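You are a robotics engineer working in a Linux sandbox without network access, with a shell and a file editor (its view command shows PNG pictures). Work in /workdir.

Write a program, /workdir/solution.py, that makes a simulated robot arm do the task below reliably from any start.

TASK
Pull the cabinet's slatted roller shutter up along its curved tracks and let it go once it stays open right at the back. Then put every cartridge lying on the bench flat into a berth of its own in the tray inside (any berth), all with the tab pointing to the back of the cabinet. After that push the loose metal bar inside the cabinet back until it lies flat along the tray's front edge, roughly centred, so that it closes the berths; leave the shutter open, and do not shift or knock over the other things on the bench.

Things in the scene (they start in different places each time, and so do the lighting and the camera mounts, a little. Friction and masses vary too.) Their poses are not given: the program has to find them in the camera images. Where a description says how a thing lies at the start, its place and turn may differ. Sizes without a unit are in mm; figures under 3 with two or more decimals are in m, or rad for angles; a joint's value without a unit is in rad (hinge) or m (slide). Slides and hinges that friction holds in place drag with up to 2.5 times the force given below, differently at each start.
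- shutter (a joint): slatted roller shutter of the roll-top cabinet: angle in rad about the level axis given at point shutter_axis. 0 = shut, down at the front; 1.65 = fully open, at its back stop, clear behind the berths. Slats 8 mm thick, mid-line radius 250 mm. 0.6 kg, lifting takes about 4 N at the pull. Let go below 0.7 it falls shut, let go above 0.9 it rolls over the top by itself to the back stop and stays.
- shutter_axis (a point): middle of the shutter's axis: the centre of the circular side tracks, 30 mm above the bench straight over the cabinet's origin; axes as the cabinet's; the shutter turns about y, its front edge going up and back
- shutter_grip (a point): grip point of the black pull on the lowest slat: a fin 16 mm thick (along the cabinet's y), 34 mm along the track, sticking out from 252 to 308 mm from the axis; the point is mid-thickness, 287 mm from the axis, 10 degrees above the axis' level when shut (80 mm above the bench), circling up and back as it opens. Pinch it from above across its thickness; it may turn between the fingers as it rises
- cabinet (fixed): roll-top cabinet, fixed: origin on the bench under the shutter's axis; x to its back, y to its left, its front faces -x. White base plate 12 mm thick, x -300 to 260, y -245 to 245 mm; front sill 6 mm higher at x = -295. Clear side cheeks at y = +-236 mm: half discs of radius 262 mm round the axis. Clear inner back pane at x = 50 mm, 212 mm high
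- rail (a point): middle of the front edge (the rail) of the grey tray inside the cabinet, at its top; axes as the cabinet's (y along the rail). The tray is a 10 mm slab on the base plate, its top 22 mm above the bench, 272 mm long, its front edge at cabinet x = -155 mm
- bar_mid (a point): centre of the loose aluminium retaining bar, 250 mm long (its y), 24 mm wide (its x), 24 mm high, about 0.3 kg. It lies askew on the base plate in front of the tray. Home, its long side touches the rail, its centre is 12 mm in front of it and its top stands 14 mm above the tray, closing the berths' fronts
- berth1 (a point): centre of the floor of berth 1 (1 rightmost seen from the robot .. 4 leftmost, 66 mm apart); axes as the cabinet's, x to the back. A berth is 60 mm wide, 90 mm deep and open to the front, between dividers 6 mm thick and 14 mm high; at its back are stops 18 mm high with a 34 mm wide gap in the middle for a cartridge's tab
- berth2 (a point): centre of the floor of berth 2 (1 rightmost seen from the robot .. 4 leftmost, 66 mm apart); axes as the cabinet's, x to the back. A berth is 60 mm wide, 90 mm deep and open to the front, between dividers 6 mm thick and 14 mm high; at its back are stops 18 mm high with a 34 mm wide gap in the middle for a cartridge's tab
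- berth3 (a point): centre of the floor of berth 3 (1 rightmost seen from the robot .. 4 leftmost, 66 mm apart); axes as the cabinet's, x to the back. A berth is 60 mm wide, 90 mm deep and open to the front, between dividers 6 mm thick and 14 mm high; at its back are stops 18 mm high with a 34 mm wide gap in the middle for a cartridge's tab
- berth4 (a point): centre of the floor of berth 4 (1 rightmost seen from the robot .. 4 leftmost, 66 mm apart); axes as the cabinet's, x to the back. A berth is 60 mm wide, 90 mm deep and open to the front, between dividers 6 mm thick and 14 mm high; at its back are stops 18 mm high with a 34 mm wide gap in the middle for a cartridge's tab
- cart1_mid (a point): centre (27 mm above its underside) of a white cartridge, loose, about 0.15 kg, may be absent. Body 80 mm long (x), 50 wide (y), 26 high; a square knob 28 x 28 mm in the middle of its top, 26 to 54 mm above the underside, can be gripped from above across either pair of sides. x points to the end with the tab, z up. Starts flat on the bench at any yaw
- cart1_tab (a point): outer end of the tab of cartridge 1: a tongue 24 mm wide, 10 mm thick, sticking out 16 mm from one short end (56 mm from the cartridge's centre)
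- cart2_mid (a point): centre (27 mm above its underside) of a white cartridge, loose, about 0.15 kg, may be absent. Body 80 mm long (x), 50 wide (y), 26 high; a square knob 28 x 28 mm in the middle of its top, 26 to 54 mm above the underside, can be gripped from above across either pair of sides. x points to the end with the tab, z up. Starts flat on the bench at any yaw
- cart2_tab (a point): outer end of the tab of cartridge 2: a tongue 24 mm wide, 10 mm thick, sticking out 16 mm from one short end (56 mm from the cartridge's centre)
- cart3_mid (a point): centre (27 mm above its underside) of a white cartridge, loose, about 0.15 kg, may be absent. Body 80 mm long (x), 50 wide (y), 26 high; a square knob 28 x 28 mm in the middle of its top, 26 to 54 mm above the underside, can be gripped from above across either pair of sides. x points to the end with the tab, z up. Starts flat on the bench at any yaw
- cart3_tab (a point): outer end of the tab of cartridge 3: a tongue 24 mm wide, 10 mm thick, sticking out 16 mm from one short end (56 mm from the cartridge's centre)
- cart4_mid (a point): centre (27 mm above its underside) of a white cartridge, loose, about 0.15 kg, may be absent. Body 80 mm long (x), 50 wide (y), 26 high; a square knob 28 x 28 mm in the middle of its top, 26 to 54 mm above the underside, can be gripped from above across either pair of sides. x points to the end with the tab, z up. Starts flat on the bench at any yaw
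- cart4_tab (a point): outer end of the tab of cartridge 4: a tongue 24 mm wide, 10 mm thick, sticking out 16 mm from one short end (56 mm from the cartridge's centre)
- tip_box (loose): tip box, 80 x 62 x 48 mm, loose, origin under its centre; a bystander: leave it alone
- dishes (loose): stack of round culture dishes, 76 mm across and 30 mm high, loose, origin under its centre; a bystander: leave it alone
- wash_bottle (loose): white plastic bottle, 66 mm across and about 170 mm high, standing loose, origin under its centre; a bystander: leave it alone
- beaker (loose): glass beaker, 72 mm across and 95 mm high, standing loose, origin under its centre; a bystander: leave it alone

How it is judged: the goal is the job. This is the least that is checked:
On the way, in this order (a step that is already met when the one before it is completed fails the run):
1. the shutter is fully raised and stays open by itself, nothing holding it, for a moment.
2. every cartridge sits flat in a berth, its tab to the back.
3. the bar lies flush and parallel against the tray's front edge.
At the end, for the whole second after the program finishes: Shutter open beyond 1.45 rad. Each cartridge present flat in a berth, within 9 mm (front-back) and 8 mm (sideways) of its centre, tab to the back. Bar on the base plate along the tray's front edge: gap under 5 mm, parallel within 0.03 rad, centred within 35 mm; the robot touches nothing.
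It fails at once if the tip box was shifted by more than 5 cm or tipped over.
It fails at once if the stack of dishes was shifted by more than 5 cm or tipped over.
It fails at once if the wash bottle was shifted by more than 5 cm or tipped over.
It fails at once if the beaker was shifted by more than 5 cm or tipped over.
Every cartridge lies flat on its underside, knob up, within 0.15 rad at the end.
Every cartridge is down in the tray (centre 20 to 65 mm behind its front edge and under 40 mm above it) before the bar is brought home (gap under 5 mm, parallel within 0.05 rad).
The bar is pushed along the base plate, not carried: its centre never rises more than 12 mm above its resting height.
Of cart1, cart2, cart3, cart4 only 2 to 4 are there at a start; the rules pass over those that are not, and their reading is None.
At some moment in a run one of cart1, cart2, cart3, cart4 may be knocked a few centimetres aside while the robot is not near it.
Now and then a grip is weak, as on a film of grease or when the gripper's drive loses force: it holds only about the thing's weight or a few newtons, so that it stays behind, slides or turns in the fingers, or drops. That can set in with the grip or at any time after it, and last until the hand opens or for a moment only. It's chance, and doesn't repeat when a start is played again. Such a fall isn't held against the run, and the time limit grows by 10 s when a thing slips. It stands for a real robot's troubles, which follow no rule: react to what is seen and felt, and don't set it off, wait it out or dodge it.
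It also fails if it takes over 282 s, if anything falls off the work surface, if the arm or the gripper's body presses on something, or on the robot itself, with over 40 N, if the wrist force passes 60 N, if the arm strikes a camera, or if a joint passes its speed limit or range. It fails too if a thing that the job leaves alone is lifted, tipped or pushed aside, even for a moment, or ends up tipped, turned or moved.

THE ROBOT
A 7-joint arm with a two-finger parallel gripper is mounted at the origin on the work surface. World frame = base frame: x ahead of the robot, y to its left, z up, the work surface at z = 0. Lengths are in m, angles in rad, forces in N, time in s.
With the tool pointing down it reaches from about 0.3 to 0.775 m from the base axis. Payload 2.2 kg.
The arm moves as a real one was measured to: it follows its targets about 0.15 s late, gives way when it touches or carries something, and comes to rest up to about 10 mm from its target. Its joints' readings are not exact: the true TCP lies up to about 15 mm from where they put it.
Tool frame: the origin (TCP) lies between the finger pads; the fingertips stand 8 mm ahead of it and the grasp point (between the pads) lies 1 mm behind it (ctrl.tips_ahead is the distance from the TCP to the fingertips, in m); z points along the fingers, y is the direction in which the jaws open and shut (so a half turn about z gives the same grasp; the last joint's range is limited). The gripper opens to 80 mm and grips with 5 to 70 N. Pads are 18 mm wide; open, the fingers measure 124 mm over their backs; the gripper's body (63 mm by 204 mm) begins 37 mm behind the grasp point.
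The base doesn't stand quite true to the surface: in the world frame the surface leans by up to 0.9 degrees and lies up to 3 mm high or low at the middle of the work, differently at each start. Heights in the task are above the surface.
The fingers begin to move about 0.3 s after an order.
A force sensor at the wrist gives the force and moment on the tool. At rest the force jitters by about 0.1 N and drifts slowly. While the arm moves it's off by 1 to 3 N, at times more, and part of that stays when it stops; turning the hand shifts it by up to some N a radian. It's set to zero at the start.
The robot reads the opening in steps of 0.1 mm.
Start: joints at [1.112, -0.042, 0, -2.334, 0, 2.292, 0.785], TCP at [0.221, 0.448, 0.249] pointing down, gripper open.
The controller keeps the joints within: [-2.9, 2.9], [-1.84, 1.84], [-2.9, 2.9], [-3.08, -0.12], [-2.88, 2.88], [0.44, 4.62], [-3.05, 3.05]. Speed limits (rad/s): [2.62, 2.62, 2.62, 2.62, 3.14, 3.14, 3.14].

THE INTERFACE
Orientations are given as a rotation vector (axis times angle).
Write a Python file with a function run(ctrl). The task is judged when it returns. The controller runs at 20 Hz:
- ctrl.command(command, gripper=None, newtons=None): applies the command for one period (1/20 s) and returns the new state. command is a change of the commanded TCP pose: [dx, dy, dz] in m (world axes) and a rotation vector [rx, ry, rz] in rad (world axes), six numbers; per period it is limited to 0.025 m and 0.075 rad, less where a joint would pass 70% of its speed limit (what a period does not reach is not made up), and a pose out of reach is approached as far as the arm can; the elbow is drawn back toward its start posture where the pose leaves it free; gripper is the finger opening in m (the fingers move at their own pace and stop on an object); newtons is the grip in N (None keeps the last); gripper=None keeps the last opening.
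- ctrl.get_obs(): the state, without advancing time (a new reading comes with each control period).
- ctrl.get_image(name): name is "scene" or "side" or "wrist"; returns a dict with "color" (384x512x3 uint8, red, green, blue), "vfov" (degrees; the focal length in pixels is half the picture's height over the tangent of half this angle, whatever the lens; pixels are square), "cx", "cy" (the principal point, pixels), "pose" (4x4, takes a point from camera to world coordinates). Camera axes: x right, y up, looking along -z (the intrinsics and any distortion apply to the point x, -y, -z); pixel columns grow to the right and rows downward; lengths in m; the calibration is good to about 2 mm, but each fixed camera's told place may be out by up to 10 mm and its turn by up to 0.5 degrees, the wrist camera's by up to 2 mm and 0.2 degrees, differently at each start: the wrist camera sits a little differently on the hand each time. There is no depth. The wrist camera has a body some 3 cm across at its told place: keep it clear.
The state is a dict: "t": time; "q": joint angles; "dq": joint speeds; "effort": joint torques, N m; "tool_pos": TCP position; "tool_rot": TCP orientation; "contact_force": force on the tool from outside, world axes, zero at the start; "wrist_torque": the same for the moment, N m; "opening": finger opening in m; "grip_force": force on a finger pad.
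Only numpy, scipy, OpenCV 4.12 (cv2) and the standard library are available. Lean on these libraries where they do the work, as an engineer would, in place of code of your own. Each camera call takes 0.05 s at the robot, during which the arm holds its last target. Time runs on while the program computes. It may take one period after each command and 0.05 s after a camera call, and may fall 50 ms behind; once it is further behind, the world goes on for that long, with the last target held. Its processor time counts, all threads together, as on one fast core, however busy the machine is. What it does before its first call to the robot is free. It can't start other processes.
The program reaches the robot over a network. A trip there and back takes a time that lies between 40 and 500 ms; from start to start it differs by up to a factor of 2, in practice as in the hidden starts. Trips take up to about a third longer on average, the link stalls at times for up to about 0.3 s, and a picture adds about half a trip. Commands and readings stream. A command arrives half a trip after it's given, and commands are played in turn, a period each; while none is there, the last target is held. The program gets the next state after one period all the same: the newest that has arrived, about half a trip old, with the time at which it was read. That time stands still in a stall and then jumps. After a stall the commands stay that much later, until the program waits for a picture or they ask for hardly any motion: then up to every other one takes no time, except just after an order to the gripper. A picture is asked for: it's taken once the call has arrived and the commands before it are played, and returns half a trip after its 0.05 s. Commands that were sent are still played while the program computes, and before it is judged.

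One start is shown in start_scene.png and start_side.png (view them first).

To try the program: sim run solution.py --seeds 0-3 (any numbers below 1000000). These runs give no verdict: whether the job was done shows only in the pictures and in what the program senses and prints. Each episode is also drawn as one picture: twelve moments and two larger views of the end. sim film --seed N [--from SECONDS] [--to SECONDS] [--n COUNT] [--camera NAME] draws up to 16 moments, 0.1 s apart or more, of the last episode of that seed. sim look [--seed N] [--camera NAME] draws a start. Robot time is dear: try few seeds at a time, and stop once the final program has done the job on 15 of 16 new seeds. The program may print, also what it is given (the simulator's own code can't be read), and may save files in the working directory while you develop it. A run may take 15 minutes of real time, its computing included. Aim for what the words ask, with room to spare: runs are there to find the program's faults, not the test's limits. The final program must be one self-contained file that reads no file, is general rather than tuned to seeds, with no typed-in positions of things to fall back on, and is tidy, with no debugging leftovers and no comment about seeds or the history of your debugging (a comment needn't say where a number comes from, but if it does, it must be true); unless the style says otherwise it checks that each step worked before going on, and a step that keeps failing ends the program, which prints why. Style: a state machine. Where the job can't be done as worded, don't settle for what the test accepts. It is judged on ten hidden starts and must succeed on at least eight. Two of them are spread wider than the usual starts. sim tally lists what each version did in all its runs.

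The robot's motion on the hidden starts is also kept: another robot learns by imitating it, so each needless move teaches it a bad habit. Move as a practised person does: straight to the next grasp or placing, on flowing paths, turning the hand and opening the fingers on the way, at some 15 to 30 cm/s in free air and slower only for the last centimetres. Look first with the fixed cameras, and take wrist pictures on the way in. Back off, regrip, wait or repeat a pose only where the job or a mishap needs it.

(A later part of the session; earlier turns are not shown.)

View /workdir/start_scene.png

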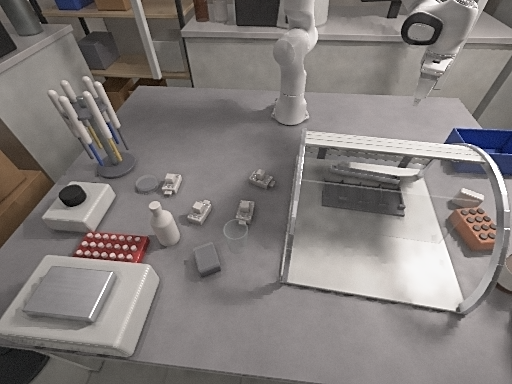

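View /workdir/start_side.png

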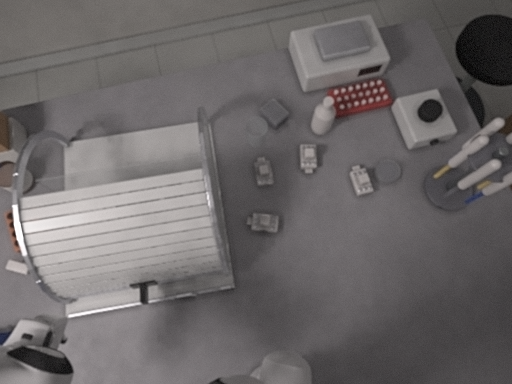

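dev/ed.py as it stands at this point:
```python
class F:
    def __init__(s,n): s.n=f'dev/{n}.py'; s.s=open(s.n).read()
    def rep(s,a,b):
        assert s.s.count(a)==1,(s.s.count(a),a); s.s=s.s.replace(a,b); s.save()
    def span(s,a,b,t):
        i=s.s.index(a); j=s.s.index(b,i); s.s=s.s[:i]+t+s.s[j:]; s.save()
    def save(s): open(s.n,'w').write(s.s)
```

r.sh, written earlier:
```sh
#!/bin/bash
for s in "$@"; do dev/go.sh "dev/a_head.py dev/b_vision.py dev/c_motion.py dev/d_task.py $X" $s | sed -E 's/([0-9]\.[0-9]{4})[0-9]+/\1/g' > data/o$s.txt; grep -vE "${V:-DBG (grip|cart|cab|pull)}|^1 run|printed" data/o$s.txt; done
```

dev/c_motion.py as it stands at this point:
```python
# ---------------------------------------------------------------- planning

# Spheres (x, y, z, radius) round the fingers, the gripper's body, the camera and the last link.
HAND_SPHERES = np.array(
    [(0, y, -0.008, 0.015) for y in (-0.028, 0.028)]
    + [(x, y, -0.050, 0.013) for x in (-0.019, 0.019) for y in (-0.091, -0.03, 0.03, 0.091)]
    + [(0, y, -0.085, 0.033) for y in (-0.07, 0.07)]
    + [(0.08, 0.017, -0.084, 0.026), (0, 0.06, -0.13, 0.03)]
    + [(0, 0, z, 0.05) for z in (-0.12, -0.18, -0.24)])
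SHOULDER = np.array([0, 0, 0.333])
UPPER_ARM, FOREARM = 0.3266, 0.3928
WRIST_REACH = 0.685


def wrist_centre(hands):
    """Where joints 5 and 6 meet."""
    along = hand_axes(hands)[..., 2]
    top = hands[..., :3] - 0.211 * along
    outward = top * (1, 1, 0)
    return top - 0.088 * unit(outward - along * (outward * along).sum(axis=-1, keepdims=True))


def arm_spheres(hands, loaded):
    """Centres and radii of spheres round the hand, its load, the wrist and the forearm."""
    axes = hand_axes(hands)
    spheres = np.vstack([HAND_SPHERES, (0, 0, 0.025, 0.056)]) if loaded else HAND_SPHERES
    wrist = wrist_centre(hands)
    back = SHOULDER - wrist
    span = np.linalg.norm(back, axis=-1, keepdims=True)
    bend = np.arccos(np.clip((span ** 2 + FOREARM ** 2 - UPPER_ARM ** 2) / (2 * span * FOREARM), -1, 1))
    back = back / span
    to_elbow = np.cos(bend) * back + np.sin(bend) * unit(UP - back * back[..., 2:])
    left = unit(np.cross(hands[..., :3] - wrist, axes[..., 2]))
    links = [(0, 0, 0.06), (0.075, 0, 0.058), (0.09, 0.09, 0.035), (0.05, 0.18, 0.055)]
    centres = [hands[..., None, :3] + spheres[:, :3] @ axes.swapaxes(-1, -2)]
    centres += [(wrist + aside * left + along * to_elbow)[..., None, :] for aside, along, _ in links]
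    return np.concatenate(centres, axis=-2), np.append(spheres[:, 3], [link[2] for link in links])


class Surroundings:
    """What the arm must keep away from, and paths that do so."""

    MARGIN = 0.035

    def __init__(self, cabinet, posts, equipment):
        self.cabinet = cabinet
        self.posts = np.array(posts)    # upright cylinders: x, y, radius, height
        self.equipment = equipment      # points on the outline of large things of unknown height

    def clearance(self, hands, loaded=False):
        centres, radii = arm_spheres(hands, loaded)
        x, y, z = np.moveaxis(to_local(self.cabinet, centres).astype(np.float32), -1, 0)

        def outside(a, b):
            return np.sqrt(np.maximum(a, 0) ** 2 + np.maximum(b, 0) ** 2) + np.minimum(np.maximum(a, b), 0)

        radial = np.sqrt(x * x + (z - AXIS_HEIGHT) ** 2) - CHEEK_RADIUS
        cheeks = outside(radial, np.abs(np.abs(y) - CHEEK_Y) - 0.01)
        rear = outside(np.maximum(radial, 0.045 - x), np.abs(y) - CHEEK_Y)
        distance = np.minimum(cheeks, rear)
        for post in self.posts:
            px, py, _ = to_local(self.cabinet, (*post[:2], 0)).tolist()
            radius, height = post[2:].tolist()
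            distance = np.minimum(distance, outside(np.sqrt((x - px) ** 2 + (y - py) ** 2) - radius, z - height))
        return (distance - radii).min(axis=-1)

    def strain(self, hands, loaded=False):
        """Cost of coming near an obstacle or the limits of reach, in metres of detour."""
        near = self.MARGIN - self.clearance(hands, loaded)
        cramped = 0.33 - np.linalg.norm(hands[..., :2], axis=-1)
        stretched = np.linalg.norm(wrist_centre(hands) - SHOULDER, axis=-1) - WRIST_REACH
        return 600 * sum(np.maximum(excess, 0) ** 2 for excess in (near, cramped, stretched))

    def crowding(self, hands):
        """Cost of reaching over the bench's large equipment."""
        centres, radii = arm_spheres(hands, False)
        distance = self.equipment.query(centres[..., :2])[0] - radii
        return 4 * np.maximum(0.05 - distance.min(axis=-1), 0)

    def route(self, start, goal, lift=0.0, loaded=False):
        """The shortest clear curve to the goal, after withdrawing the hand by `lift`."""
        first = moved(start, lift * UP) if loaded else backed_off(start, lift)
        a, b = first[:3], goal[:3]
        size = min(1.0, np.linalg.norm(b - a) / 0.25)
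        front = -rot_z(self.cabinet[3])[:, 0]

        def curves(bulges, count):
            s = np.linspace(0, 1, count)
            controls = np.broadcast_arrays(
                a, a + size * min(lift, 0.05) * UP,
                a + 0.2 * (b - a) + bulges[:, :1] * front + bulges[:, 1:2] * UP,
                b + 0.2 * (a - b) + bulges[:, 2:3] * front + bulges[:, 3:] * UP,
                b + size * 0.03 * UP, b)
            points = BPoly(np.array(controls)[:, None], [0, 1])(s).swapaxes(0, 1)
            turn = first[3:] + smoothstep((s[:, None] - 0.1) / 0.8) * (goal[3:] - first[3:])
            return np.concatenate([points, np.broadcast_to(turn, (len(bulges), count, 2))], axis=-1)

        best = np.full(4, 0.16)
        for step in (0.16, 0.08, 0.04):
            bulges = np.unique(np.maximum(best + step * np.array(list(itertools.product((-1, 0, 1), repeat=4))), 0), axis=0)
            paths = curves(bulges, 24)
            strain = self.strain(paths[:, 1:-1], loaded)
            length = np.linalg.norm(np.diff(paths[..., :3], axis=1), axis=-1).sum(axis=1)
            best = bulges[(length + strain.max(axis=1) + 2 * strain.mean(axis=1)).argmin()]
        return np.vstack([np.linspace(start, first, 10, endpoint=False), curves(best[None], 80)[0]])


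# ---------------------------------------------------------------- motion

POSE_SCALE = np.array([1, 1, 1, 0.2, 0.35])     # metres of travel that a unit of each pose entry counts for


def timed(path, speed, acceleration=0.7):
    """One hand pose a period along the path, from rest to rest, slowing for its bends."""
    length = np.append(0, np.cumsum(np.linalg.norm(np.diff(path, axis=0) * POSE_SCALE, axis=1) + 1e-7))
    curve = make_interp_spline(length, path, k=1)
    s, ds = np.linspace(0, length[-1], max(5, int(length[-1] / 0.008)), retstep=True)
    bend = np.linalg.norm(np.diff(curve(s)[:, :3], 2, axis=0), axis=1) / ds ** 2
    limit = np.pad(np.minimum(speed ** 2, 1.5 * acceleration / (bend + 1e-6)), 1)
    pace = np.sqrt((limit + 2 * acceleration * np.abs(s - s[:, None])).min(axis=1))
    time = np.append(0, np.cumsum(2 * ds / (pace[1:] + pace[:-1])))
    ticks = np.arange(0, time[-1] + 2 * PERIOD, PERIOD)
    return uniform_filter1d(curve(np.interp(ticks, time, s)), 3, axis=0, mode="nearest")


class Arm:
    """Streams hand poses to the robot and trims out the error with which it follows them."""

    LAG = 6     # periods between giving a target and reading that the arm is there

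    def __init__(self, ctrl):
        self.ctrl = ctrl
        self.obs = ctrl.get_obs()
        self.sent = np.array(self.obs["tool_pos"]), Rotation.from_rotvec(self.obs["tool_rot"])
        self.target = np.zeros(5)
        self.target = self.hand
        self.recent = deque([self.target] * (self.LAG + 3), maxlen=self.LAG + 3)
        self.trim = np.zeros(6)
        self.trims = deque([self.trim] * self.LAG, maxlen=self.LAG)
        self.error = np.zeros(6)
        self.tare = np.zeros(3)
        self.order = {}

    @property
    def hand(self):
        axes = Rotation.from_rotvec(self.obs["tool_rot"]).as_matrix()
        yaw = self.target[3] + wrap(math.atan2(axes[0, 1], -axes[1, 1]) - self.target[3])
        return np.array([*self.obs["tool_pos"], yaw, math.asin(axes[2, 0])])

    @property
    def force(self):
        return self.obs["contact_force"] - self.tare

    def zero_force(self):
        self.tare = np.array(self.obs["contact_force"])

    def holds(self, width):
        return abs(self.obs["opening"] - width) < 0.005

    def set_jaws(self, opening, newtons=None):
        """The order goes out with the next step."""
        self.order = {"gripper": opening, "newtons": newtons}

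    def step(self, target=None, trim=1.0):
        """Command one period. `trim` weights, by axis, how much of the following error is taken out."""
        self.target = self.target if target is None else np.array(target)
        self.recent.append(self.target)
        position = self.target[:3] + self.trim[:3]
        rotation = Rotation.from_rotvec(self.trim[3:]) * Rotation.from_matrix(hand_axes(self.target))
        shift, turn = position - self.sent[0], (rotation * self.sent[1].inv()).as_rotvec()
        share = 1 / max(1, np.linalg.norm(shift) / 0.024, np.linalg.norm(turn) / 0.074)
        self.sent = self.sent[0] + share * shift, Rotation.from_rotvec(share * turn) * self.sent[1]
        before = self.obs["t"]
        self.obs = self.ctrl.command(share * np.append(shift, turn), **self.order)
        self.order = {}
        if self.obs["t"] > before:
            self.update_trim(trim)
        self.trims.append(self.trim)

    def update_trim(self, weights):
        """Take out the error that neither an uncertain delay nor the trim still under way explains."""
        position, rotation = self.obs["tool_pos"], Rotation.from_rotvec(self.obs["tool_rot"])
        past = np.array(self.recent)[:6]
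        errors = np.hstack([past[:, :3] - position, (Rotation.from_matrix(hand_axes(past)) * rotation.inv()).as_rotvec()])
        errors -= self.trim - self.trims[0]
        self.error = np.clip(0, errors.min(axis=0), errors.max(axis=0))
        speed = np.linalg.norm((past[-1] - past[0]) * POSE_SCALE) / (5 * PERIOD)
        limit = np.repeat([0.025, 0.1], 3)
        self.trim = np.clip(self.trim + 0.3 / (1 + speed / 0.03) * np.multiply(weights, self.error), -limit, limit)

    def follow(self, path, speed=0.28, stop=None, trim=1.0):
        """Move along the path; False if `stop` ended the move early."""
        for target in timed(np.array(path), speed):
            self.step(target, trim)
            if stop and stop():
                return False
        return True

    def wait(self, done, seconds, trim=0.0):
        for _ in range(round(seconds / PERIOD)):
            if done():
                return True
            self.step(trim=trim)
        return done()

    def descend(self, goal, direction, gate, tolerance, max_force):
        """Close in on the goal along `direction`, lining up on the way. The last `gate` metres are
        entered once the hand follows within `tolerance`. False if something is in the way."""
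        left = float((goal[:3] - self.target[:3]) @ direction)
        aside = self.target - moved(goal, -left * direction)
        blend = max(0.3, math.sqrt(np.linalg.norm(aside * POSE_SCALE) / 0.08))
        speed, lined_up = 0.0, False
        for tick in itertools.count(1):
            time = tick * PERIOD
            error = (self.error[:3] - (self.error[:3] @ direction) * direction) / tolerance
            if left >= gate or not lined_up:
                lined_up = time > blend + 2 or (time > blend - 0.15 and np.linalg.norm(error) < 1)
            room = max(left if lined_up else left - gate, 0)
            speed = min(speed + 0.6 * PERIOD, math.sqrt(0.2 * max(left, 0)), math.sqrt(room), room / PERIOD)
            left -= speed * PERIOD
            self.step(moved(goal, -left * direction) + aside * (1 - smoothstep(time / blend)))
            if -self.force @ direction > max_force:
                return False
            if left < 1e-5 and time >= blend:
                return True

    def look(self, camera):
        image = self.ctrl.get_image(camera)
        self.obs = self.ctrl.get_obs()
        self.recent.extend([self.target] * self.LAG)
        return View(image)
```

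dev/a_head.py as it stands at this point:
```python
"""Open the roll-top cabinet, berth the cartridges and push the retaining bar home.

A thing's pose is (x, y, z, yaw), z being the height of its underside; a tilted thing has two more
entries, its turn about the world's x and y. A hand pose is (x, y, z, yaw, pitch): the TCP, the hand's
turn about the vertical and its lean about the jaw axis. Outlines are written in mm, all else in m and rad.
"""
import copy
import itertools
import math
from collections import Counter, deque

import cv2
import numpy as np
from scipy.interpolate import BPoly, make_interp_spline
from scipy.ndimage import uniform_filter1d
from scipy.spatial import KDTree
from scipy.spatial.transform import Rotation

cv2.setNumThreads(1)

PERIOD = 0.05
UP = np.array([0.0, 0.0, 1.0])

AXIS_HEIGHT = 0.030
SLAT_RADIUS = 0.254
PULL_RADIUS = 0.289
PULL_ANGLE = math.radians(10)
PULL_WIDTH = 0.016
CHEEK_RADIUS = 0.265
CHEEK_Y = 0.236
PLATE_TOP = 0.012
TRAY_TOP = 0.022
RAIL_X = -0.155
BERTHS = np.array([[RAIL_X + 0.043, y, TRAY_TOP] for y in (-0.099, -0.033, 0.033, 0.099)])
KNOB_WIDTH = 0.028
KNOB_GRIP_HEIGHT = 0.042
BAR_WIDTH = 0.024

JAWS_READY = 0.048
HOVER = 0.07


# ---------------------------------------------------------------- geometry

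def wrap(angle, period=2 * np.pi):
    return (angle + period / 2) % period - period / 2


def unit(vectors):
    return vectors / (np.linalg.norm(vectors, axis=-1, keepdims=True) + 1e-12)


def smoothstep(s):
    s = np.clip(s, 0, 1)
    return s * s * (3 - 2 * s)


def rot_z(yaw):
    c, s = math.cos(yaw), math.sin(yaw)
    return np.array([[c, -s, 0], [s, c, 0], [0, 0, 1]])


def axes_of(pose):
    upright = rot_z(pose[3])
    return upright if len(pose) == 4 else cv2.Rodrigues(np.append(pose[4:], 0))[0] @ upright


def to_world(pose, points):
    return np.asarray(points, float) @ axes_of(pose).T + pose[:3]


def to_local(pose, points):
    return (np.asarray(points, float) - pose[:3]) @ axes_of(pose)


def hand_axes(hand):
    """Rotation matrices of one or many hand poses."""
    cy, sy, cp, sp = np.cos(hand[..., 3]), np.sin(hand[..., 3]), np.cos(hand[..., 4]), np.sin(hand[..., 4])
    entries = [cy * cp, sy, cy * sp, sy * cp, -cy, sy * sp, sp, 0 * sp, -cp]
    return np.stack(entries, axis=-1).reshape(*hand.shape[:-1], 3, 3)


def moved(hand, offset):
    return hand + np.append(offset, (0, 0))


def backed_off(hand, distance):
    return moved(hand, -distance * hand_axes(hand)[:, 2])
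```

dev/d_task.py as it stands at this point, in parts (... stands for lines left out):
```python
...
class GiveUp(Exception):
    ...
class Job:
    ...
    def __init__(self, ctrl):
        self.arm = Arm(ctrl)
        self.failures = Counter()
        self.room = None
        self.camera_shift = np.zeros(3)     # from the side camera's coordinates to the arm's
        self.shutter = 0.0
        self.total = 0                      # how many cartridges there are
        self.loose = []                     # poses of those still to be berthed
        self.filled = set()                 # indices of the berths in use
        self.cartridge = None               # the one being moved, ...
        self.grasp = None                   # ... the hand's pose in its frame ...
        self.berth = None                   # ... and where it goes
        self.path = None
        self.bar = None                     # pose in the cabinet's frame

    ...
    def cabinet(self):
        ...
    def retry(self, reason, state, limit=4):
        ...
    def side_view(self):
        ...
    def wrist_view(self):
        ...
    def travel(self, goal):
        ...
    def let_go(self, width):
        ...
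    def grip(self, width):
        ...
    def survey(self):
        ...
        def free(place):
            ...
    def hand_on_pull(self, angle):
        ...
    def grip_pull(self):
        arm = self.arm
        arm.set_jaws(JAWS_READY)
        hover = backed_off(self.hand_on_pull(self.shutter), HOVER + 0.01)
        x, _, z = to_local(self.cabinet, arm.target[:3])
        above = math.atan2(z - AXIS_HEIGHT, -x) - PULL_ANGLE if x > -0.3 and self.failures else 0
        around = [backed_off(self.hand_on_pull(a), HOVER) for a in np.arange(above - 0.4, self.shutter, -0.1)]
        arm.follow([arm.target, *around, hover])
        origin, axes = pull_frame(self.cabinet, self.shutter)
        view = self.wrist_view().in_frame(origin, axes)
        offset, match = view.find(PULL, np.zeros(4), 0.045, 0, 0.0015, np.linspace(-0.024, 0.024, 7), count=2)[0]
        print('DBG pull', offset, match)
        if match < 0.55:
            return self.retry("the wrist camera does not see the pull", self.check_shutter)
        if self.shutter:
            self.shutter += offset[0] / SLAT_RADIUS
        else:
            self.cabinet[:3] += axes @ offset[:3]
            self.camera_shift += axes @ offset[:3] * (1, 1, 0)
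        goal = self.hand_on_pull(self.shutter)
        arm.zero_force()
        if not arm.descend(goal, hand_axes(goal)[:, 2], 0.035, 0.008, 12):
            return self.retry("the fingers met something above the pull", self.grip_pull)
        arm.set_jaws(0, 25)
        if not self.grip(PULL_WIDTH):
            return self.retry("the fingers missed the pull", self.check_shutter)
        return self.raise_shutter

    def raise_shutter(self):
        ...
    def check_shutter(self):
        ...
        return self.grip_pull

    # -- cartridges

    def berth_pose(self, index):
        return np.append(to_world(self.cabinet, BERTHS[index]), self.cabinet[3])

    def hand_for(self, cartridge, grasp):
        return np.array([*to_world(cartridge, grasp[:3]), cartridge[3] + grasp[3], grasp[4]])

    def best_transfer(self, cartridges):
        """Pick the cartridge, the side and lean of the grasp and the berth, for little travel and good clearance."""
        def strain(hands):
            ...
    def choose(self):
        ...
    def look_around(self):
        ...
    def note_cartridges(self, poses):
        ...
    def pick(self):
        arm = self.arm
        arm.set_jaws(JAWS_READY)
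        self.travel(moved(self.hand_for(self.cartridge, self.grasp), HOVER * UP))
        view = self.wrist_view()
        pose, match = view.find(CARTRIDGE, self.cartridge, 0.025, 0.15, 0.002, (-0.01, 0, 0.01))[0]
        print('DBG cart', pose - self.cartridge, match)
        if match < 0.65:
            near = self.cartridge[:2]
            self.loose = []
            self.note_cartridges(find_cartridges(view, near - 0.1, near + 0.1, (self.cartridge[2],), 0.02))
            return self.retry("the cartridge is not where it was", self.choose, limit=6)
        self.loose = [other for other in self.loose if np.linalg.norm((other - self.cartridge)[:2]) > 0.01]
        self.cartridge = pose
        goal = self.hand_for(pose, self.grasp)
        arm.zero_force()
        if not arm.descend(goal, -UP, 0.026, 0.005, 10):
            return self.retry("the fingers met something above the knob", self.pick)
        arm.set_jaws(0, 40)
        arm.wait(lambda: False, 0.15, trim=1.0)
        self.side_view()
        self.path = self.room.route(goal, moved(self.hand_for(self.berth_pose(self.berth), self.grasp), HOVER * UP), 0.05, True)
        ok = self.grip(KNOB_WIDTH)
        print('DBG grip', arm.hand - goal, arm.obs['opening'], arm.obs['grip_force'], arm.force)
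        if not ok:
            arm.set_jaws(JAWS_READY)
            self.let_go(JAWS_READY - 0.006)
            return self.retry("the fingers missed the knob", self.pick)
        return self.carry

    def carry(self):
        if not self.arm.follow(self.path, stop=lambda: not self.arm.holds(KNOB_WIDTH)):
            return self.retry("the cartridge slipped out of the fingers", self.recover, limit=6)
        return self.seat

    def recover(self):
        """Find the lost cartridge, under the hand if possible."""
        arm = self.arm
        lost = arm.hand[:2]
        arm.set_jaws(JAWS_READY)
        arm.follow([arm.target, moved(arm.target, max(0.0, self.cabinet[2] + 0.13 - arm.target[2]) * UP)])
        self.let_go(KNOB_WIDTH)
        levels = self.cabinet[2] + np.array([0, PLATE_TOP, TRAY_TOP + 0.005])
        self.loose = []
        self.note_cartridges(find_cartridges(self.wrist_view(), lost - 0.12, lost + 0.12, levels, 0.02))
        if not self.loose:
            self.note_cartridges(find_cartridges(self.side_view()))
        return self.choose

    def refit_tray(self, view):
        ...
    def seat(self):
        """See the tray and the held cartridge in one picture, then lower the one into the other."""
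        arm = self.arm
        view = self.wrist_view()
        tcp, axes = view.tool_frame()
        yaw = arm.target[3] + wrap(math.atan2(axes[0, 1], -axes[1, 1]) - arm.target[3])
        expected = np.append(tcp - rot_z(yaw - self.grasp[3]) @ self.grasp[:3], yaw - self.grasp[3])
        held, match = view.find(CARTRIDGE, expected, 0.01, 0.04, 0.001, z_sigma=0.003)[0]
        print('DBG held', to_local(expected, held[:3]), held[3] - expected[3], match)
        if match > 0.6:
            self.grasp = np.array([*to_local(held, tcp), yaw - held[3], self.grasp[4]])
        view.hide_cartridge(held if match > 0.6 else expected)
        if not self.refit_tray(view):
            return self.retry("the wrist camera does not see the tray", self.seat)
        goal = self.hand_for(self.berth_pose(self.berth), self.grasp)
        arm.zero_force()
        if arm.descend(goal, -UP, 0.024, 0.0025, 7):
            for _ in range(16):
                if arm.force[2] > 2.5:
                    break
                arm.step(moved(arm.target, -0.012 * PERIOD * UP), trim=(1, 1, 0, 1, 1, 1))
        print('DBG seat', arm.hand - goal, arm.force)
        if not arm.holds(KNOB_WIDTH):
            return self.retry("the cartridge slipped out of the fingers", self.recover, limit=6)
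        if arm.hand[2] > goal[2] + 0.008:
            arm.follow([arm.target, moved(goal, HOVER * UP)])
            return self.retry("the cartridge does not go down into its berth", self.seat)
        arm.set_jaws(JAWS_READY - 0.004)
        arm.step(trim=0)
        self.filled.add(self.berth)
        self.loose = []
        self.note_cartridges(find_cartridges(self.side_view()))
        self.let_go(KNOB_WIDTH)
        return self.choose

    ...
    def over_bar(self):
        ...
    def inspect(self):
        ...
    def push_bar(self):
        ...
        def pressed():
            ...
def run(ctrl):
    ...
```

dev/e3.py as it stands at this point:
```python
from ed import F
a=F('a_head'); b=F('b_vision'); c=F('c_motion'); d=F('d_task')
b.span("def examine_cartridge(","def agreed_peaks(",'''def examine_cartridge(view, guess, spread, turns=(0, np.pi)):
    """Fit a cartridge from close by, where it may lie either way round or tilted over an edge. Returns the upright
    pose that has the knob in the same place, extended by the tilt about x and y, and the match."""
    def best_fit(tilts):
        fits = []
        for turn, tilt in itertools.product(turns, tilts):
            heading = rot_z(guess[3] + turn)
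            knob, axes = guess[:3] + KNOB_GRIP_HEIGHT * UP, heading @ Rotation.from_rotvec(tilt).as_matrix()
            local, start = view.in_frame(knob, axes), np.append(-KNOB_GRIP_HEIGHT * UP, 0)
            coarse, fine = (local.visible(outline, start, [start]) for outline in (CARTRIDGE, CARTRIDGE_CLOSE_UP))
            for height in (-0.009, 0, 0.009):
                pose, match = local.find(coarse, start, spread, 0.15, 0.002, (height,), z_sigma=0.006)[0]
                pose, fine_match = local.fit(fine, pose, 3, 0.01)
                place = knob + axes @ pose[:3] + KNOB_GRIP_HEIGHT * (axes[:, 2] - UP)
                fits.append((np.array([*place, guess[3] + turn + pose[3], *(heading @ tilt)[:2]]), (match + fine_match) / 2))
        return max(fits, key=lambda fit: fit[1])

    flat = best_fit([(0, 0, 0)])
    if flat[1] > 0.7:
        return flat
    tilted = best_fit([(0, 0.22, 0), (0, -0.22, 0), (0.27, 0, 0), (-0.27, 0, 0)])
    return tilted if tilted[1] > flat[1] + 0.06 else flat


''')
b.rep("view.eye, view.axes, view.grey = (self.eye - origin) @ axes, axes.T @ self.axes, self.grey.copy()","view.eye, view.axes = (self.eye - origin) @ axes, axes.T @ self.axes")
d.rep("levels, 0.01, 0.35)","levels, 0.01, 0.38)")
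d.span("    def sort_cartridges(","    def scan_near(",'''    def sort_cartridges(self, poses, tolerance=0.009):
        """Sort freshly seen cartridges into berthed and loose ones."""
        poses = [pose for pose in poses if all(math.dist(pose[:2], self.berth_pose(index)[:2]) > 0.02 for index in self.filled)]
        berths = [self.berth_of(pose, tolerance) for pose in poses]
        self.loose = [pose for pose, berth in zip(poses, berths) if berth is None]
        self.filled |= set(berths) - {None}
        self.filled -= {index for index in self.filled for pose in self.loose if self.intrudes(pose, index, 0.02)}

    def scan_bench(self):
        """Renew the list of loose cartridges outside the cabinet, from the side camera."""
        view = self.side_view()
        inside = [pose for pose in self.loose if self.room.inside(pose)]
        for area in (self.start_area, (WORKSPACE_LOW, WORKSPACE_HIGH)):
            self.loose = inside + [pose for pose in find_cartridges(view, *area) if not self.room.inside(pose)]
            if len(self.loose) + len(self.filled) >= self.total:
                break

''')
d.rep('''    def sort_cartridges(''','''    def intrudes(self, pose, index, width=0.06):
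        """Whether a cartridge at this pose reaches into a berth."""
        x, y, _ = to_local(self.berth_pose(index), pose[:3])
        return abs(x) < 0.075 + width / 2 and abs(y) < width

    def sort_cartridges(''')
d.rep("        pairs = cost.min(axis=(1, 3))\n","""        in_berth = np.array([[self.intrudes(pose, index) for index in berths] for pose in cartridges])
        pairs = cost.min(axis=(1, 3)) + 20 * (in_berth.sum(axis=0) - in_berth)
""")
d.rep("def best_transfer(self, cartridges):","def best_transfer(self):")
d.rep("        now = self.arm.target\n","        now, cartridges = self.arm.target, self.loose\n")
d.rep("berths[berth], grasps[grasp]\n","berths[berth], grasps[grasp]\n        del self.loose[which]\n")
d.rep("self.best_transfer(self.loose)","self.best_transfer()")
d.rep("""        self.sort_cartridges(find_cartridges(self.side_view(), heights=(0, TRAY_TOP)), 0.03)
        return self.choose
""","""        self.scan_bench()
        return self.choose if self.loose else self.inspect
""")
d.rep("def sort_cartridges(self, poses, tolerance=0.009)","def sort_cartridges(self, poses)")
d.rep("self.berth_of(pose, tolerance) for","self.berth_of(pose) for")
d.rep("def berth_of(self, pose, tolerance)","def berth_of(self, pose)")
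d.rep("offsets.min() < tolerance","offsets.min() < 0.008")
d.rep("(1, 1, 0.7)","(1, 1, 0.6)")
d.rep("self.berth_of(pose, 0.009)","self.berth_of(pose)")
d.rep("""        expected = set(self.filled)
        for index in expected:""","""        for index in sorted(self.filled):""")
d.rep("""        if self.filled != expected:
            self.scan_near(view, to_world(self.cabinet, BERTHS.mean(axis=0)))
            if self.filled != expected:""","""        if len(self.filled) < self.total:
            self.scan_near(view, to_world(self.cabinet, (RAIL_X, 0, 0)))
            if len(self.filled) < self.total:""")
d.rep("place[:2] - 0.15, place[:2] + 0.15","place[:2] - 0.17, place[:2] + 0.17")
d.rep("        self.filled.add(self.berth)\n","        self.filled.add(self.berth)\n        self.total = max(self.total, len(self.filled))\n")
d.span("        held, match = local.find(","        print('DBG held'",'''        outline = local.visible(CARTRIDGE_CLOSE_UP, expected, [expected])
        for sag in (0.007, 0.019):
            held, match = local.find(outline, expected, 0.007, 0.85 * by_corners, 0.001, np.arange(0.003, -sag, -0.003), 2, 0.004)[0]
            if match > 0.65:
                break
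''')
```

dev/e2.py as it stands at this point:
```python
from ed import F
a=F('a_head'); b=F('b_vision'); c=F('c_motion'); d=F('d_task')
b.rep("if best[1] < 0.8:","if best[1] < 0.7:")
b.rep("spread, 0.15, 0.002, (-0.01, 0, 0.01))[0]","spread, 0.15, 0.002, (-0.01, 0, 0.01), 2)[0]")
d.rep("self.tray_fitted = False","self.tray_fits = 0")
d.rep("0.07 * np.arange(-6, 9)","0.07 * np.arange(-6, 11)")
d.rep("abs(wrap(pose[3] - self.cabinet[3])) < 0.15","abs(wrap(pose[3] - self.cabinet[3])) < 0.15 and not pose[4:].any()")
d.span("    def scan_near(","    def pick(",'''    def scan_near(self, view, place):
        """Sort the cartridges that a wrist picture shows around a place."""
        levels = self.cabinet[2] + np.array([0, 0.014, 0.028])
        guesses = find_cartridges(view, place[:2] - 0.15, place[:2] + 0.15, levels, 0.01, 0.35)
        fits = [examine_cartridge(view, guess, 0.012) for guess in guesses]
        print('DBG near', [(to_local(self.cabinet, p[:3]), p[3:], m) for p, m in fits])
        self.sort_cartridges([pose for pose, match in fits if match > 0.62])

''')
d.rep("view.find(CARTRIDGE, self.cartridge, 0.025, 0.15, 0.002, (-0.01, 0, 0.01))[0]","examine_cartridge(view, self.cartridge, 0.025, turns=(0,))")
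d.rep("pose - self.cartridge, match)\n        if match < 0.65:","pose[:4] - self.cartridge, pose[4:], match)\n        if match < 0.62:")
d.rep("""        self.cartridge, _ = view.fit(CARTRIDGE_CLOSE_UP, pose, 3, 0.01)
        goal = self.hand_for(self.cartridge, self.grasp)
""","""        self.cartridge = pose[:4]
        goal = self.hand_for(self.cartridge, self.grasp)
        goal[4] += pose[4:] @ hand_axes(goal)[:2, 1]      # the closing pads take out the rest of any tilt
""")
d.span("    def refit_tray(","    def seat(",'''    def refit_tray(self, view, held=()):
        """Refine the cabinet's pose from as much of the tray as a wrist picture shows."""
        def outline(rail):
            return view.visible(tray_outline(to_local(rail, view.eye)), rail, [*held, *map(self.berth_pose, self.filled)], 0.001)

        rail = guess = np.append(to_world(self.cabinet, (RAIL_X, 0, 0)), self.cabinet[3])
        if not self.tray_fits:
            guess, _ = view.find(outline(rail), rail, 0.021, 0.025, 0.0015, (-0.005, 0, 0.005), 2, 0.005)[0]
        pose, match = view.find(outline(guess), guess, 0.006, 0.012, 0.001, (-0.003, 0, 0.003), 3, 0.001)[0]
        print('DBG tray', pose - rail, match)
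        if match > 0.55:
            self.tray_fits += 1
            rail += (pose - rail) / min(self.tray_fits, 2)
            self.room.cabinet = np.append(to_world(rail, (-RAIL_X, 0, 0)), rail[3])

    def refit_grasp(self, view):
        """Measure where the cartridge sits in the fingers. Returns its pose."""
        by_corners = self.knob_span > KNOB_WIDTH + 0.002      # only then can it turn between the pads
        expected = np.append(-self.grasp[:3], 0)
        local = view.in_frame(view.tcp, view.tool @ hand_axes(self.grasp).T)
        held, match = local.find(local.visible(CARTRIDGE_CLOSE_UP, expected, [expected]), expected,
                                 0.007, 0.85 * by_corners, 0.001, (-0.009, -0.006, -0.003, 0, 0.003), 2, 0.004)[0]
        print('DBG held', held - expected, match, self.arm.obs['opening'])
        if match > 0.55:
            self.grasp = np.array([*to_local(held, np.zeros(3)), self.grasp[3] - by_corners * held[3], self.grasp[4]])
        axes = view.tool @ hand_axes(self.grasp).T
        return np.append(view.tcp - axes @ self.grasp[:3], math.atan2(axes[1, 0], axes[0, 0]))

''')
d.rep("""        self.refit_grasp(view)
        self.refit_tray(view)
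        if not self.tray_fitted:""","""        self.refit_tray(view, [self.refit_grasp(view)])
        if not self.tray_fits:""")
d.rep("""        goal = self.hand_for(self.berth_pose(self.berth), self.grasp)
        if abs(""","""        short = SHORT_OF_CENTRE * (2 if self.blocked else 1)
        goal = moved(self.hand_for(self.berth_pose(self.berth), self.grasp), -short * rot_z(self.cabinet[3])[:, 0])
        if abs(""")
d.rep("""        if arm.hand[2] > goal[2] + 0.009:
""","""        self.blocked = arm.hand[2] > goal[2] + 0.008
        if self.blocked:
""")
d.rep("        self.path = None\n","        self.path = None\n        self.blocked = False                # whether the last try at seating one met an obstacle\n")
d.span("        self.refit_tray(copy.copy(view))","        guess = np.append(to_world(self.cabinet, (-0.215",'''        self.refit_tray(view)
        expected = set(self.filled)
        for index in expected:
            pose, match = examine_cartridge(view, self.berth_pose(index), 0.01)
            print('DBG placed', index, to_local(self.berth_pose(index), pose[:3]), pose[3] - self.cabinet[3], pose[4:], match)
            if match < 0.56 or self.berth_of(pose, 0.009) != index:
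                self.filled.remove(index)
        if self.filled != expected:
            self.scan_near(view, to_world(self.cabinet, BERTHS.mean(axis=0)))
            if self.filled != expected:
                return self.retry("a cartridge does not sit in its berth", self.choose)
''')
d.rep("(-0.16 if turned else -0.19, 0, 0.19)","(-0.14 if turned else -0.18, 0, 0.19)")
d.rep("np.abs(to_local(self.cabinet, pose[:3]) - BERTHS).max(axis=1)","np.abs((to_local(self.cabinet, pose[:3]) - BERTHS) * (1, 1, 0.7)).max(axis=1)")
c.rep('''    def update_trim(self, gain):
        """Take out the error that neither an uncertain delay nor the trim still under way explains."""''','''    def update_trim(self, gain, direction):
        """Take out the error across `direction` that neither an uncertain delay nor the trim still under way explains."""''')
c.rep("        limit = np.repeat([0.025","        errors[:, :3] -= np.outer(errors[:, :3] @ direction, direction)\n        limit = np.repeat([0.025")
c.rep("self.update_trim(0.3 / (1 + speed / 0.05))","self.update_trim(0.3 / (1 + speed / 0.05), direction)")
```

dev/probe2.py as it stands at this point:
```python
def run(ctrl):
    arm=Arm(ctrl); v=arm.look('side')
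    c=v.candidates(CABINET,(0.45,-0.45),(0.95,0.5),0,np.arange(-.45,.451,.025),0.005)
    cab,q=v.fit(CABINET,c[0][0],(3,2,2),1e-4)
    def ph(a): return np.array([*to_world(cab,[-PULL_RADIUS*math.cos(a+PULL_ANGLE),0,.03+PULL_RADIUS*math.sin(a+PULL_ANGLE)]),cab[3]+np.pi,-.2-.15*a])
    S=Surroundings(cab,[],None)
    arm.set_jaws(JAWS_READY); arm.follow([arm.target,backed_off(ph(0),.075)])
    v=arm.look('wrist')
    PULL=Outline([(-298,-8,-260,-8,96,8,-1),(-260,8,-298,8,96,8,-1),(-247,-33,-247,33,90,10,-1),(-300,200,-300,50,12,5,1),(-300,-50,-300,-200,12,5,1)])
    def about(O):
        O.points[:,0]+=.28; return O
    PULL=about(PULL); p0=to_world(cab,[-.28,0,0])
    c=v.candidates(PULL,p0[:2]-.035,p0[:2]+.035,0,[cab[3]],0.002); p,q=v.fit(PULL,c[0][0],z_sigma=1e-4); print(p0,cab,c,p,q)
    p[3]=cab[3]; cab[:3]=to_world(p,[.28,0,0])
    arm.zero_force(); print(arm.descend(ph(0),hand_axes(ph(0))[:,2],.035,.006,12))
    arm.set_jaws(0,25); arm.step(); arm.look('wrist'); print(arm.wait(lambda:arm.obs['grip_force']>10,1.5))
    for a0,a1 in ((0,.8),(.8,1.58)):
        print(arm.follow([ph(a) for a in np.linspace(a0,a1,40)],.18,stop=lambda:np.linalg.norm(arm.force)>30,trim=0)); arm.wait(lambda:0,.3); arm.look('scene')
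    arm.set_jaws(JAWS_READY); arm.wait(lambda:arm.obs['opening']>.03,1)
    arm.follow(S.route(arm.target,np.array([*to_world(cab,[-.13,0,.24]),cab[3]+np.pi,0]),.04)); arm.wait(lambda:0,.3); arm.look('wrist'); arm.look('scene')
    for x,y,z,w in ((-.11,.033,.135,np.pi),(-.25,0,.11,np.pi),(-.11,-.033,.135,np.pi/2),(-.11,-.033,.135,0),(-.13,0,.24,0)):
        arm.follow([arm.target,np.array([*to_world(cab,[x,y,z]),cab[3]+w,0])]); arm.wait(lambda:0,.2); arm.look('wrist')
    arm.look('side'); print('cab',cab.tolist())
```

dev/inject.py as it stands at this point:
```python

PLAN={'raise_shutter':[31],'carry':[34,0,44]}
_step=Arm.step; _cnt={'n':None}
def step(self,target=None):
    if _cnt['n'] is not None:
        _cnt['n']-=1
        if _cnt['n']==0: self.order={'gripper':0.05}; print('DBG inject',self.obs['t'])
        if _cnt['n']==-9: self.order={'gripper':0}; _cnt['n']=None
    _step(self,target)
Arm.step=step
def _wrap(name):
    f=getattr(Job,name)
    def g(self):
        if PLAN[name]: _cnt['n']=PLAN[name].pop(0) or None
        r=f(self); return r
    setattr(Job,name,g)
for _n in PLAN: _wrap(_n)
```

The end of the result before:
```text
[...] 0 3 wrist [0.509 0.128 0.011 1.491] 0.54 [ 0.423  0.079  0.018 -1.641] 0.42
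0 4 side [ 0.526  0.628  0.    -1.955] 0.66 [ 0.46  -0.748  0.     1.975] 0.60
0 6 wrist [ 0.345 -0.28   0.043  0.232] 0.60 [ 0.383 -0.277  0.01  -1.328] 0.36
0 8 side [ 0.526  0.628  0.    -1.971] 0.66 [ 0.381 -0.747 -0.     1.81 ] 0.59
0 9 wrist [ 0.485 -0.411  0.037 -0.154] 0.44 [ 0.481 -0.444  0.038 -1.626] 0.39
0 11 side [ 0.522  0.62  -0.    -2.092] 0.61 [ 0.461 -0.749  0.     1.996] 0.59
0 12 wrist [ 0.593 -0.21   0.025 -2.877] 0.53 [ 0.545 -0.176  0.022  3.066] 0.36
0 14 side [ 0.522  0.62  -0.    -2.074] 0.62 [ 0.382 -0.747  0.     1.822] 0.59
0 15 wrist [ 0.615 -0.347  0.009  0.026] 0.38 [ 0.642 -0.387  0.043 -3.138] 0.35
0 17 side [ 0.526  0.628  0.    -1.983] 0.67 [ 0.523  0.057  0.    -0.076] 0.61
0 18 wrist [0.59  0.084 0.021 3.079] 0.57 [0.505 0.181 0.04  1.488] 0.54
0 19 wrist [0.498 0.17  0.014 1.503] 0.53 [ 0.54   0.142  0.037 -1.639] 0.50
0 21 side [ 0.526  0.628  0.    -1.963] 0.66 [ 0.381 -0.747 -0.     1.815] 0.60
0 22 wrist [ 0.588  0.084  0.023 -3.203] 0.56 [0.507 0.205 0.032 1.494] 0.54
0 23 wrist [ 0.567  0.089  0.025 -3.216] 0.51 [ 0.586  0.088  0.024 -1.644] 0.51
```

```bash
cd /workdir && cat > dev/e6.py <<'E'
from ed import F
a=F('a_head'); b=F('b_vision'); c=F('c_motion'); d=F('d_task')
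c.rep('''    def crowding(self''','''    def awkwardness(self, hands):
        """Cost of coming down to these poses and working there."""
        lifts = np.outer((0, HOVER / 2, HOVER), np.append(UP, (0, 0)))
        last_joint = np.arctan2(hands[:, 1], hands[:, 0]) + np.pi / 4 - hands[:, 3]
        return (2 * self.strain(hands + lifts[:, None]).max(axis=0)
                + 20 * np.maximum(np.abs(last_joint) + 0.7 * np.abs(hands[:, 4]) - 2.6, 0))

    def crowding(self''')
a.rep('''def moved(hand''','''def hand_for(pose, grasp):
    """The hand pose for a grasp given in a thing's frame. The hand follows a tilt about the jaw axis; the pads square up the rest."""
    hand = np.array([*to_world(pose, grasp[:3]), pose[3] + grasp[3], grasp[4]])
    if len(pose) > 4:
        hand[4] += pose[4:] @ hand_axes(hand)[:2, 1]
    return hand


def windings(pose):
    """The same pose with its yaw counted either way round."""
    return [np.array([*pose[:3], wrap(pose[3]) + turn, *pose[4:]]) for turn in (-2 * np.pi, 0, 2 * np.pi)]


def moved(hand''')
d.span("    def hand_for(","    def pick(",'''    def best_transfer(self):
        """Pick the cartridge, the side and lean of the grasp and the berth, for little travel and good clearance."""
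        room = self.room
        grasps = [np.array([0, 0, KNOB_GRIP_HEIGHT, eighth * np.pi / 4, lean])
                  for eighth in range(-2, 6) for lean in 0.07 * np.arange(-6, 11)]
        sources = [source for pose in self.loose for source in windings(pose)]
        berths = [index for index in range(len(BERTHS)) if index not in self.filled]
        picks = np.array([hand_for(pose, grasp) for pose in sources for grasp in grasps])
        places = np.array([hand_for(pose, grasp) for pose in map(self.berth_pose, berths) for grasp in grasps])
        pick_cost = (room.awkwardness(picks) + room.crowding(picks) + 0.5 * np.abs(picks[:, 4])
                     + 20 * np.maximum(-0.45 - picks[:, 4], 0) + 0.03 * (picks[:, 3] - self.arm.target[3]) ** 2)
        carry_cost = np.array([0.03 * (pose[3] - self.cabinet[3]) ** 2 for pose in sources])
        # A cartridge held crosswise hides most of the tray; the knob's corners are for places too tight for its sides.
        grasp_cost = np.repeat([0.35, 1.2, 0, 1.2] * 2, len(grasps) // 8)
        place_cost = room.awkwardness(places).reshape(len(berths), -1) + 0.3 * BERTHS[berths, 1:2]
        cost = pick_cost.reshape(len(sources), 1, -1) + carry_cost[:, None, None] + grasp_cost + place_cost
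        cost = cost.reshape(len(self.loose), 3, len(berths), len(grasps))
        in_berth = np.array([[self.intrudes(pose, index) for index in berths] for pose in self.loose])
        pairs = cost.min(axis=(1, 3)) + 20 * (in_berth.sum(axis=0) - in_berth)
        which, berth = min(zip(*linear_sum_assignment(pairs)), key=lambda pair: pairs[pair])
        turn, grasp = divmod(cost[which, :, berth].argmin(), len(grasps))
        self.cartridge, self.berth, self.grasp = sources[3 * which + turn], berths[berth], grasps[grasp]
        del self.loose[which]
        print('DBG choice', self.cartridge, self.berth, self.grasp[3:], cost.min(), room.clearances(hand_for(self.cartridge, self.grasp)))

    def choose(self):
        if self.tipped:
            return self.right_cartridge
        if self.loose and len(self.filled) < len(BERTHS):
            self.best_transfer()
            return self.pick
        if len(self.filled) >= self.total:
            return self.inspect
        return self.retry("a cartridge is not seen, upright or on its side", self.search, limit=3)

    def berth_of(self, pose):
        """The berth in which a cartridge at this pose sits properly, if any."""
        offsets = np.abs((to_local(self.cabinet, pose[:3]) - BERTHS) / (0.007, 0.008, 0.013)).max(axis=1)
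        seated = offsets.min() < 1 and abs(wrap(pose[3] - self.cabinet[3])) < 0.15 and len(pose) == 4
        return int(offsets.argmin()) if seated else None

    def intrudes(self, pose, index):
        """Whether a cartridge at this pose reaches into a berth."""
        x, y, _ = to_local(self.berth_pose(index), pose[:3])
        return abs(x) < 0.105 and abs(y) < 0.056

    def scan_bench(self):
        """Renew the list of loose cartridges outside the cabinet, from the side camera."""
        view = self.side_view()
        inside = [pose for pose in self.loose if self.room.inside(pose)]
        for area in (self.start_area, (WORKSPACE_LOW, WORKSPACE_HIGH)):
            self.loose = inside + [pose for pose in find_all(view, CARTRIDGE, *area) if not self.room.inside(pose)]
            if len(self.loose) + len(self.filled) >= self.total:
                return
        if not self.loose:
            self.tipped = find_all(view, TIPPED_CARTRIDGE, least=0.8)

    def scan_near(self, view, place):
        """Sort the cartridges that a wrist picture shows around a place into berthed, loose and tipped ones."""
        area = place[:2] - 0.17, place[:2] + 0.17, self.cabinet[2] + np.array([0, 0.014, 0.028])
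        self.loose = []
        for guess in find_all(view, CARTRIDGE, *area, 0.01, 0.38):
            if all(math.dist(guess[:2], self.berth_pose(index)[:2]) > 0.025 for index in self.filled):
                pose, match = examine_cartridge(view, guess, 0.012)
                print('DBG near', to_local(self.cabinet, pose[:3]), pose[3:], match)
                if match > 0.64 and self.berth_of(pose) is None:
                    self.loose.append(pose)
                elif match > 0.64:
                    self.filled.add(self.berth_of(pose))
        self.tipped = find_all(view, TIPPED_CARTRIDGE, *area, 0.01)

    def look_over(self, place):
        """Bring the wrist camera over a place and scan it. True if that turns up a cartridge."""
        now, berthed = self.arm.target, len(self.filled)
        spot = unit(place[:2]) * max(np.linalg.norm(place[:2]), 0.32)
        hands = np.array([(*spot, z, now[3] + turn, 0) for z in (0.2, 0.25, 0.31) for turn in np.linspace(-1.5, 1.5, 7)])
        self.travel(hands[np.argmin(self.room.awkwardness(hands) + 3 * hands[:, 2] + 0.1 * np.abs(hands[:, 3] - now[3]))])
        self.scan_near(self.wrist_view(), place)
        return bool(self.loose or self.tipped) or len(self.filled) > berthed

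    def recover(self):
        """Look for the cartridge where it left the fingers."""
        arm = self.arm
        lost = arm.hand
        arm.set_jaws(JAWS_READY)
        if not self.look_over(lost) or not (self.loose or self.tipped):
            self.scan_bench()
        return self.choose

    def search(self):
        """Look over the cabinet's floor and its corner, then take the arm out of the side camera's way."""
        for x, y in ((-0.21, 0.06), (-0.26, -0.16)):
            if self.look_over(to_world(self.cabinet, (x, y, 0))):
                return self.choose
        self.travel(np.array([*self.arm.home[:3], np.clip(self.arm.target[3], -0.4, 4), 0]))
        self.scan_bench()
        return self.choose

    def right_cartridge(self):
        """Take a cartridge that lies on its side by the knob, and roll it back until it falls onto its underside."""
        def roll(pose, side, lean):
            grasps = [(0, 0.002 - 0.015 * s, 0.025 + 0.031 * math.sin(1.9 * s), side * np.pi / 2, side * (1.25 * s - lean))
                      for s in np.linspace(0, 1, 8)]
            return np.array([hand_for(pose, grasp) for grasp in grasps])

        def cost(option):
            path = roll(*option)
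            camera_low = np.maximum(-0.3 - 8 * (path[:, 2] - option[0][2]) - path[:, 4], 0)
            return (self.room.awkwardness(path) + 20 * camera_low + 0.5 * np.abs(path[:, 4])).max()

        arm = self.arm
        pose, side, lean = min(itertools.product(windings(self.tipped[0]), (1, -1), np.arange(0.2, 1.05, 0.1)), key=cost)
        print('DBG right', pose, side, lean, cost((pose, side, lean)), np.min(self.room.clearances(roll(pose, side, lean)), axis=1))
        if np.min(self.room.clearances(roll(pose, side, lean))) < 0:
            raise GiveUp("a cartridge lies on its side where the hand has no room to right it")
        arm.set_jaws(JAWS_READY)
        self.travel(backed_off(roll(pose, side, lean)[0], HOVER))
        seen, match = self.wrist_view().find(TIPPED_CARTRIDGE, pose, 0.02, 0.15, 0.002, (-0.008, 0, 0.008), 2, 0.004)[0]
        print('DBG tipped', seen - pose, match)
        path = roll(seen if match > 0.6 else pose, side, lean)
        arm.zero_force()
        if arm.descend(path[0], hand_axes(path[0])[:, 2], 0.03, 0.005, 10):
            arm.set_jaws(0, 40)
            if self.grip(KNOB_WIDTH, KNOB_WIDTH):
                arm.follow(path, stop=lambda: arm.force[2] > 20)
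            arm.set_jaws(JAWS_READY)
            self.let_go(KNOB_WIDTH + 0.008)
        self.look_over(pose)
        if self.tipped or not self.loose:
            return self.retry("a cartridge on its side has not been righted", self.choose, limit=3)
        return self.choose

''')
d.span("    def recover(self):\n        \"\"\"Find the lost","    def refit_tray(","")
d.rep("        if not self.look_over(lost) or not (self.loose or self.tipped):\n","        self.look_over(lost)\n        if not self.loose and not self.tipped:\n")
d.rep("pose[:4] - self.cartridge, pose[4:]","pose[:4] - self.cartridge[:4], pose[4:]")
d.span("        self.cartridge = pose[:4]\n","        arm.zero_force()","        self.cartridge = pose\n        goal = hand_for(pose, self.grasp)\n")
d.rep("arm.hand[2] - self.cartridge[2]","to_local(pose, arm.hand[:3])[2]")
d.rep("""        view = self.wrist_view()
        self.refit_tray(view, [""","""        view = self.wrist_view()
        if not arm.holds(KNOB_WIDTH):
            return self.slipped()
        self.refit_tray(view, [""")
d.s=d.s.replace('self.retry("the cartridge slipped out of the fingers", self.recover, limit=6)','self.slipped()').replace("self.hand_for(","hand_for(")
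d.rep("    def carry(self):",'''    def slipped(self):
        return self.retry("the cartridge slipped out of the fingers", self.recover, limit=6)

    def carry(self):''')
d.rep("        self.filled = set() ","        self.tipped = []                    # poses of those lying on their side\n        self.filled = set() ")
c.rep("        self.target = self.hand\n","        self.home = self.target = self.hand\n")
E
python dev/e6.py; cat > dev/inject.py <<'E'

PLAN=[34,0,0,44,0,38]
_step=Arm.step; _cnt={'n':None}; _holds=Arm.holds
def step(self,target=None):
    if _cnt['n'] is not None:
        _cnt['n']-=1
        if _cnt['n']==0: self.order={'gripper':0.048}; print('DBG inject',self.obs['t'])
    _step(self,target)
def holds(self,w):
    if _cnt['n'] is not None and _cnt['n']<0 and self.obs['opening']>.036: _cnt['n']=None; return False
    return _holds(self,w)
Arm.step=step; Arm.holds=holds; _carry=Job.carry
def carry(self):
    _cnt['n']=(PLAN.pop(0) or None) if PLAN else None
    return _carry(self)
Job.carry=carry
E
X=dev/inject.py V='DBG (cab|grip|held|tray)' dev/r.sh 6 | cut -c1-200
```

```text
seed 6: ran (21.3 s, 1.97 s of it while the program computed)
  peaks (forces smoothed over 0.04 s; joint_speed as a share of its limit): {'wrist_N': 13.49, 'joint_speed': 0.42}
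    DBG pull [ 0.0052 -0.0046 -0.001   0.0064] 0.9332
    DBG choice [ 0.5689 -0.2564  0.0003  1.7492] 2 [0. 0.] 0.1405 [0.0584, 0.0895]
    DBG cart [-0.     -0.01    0.0092  0.0269] [] 0.7809
    DBG inject 16.8417
    17.5 s: the cartridge slipped out of the fingers; trying again
    DBG near [-0.1616 -0.3589  0.0009] [0.3903] 0.8081
    DBG near [-0.3976 -0.1822  0.006 ] [0.5939] 0.4015
    DBG near [-0.2737 -0.2102 -0.0029] [1.5602] 0.3521
    DBG near [-0.3121 -0.2003  0.0074] [1.5649] 0.3653
    DBG right [0.3121 0.0149 0.0126 3.7083] -1 0.9000 3.4832 [-0.0126  0.3231]
    Stopped: a cartridge lies on its side where the hand has no room to right it
seed 6 drawn, picture: /workdir/pics/film_70_6.png
```

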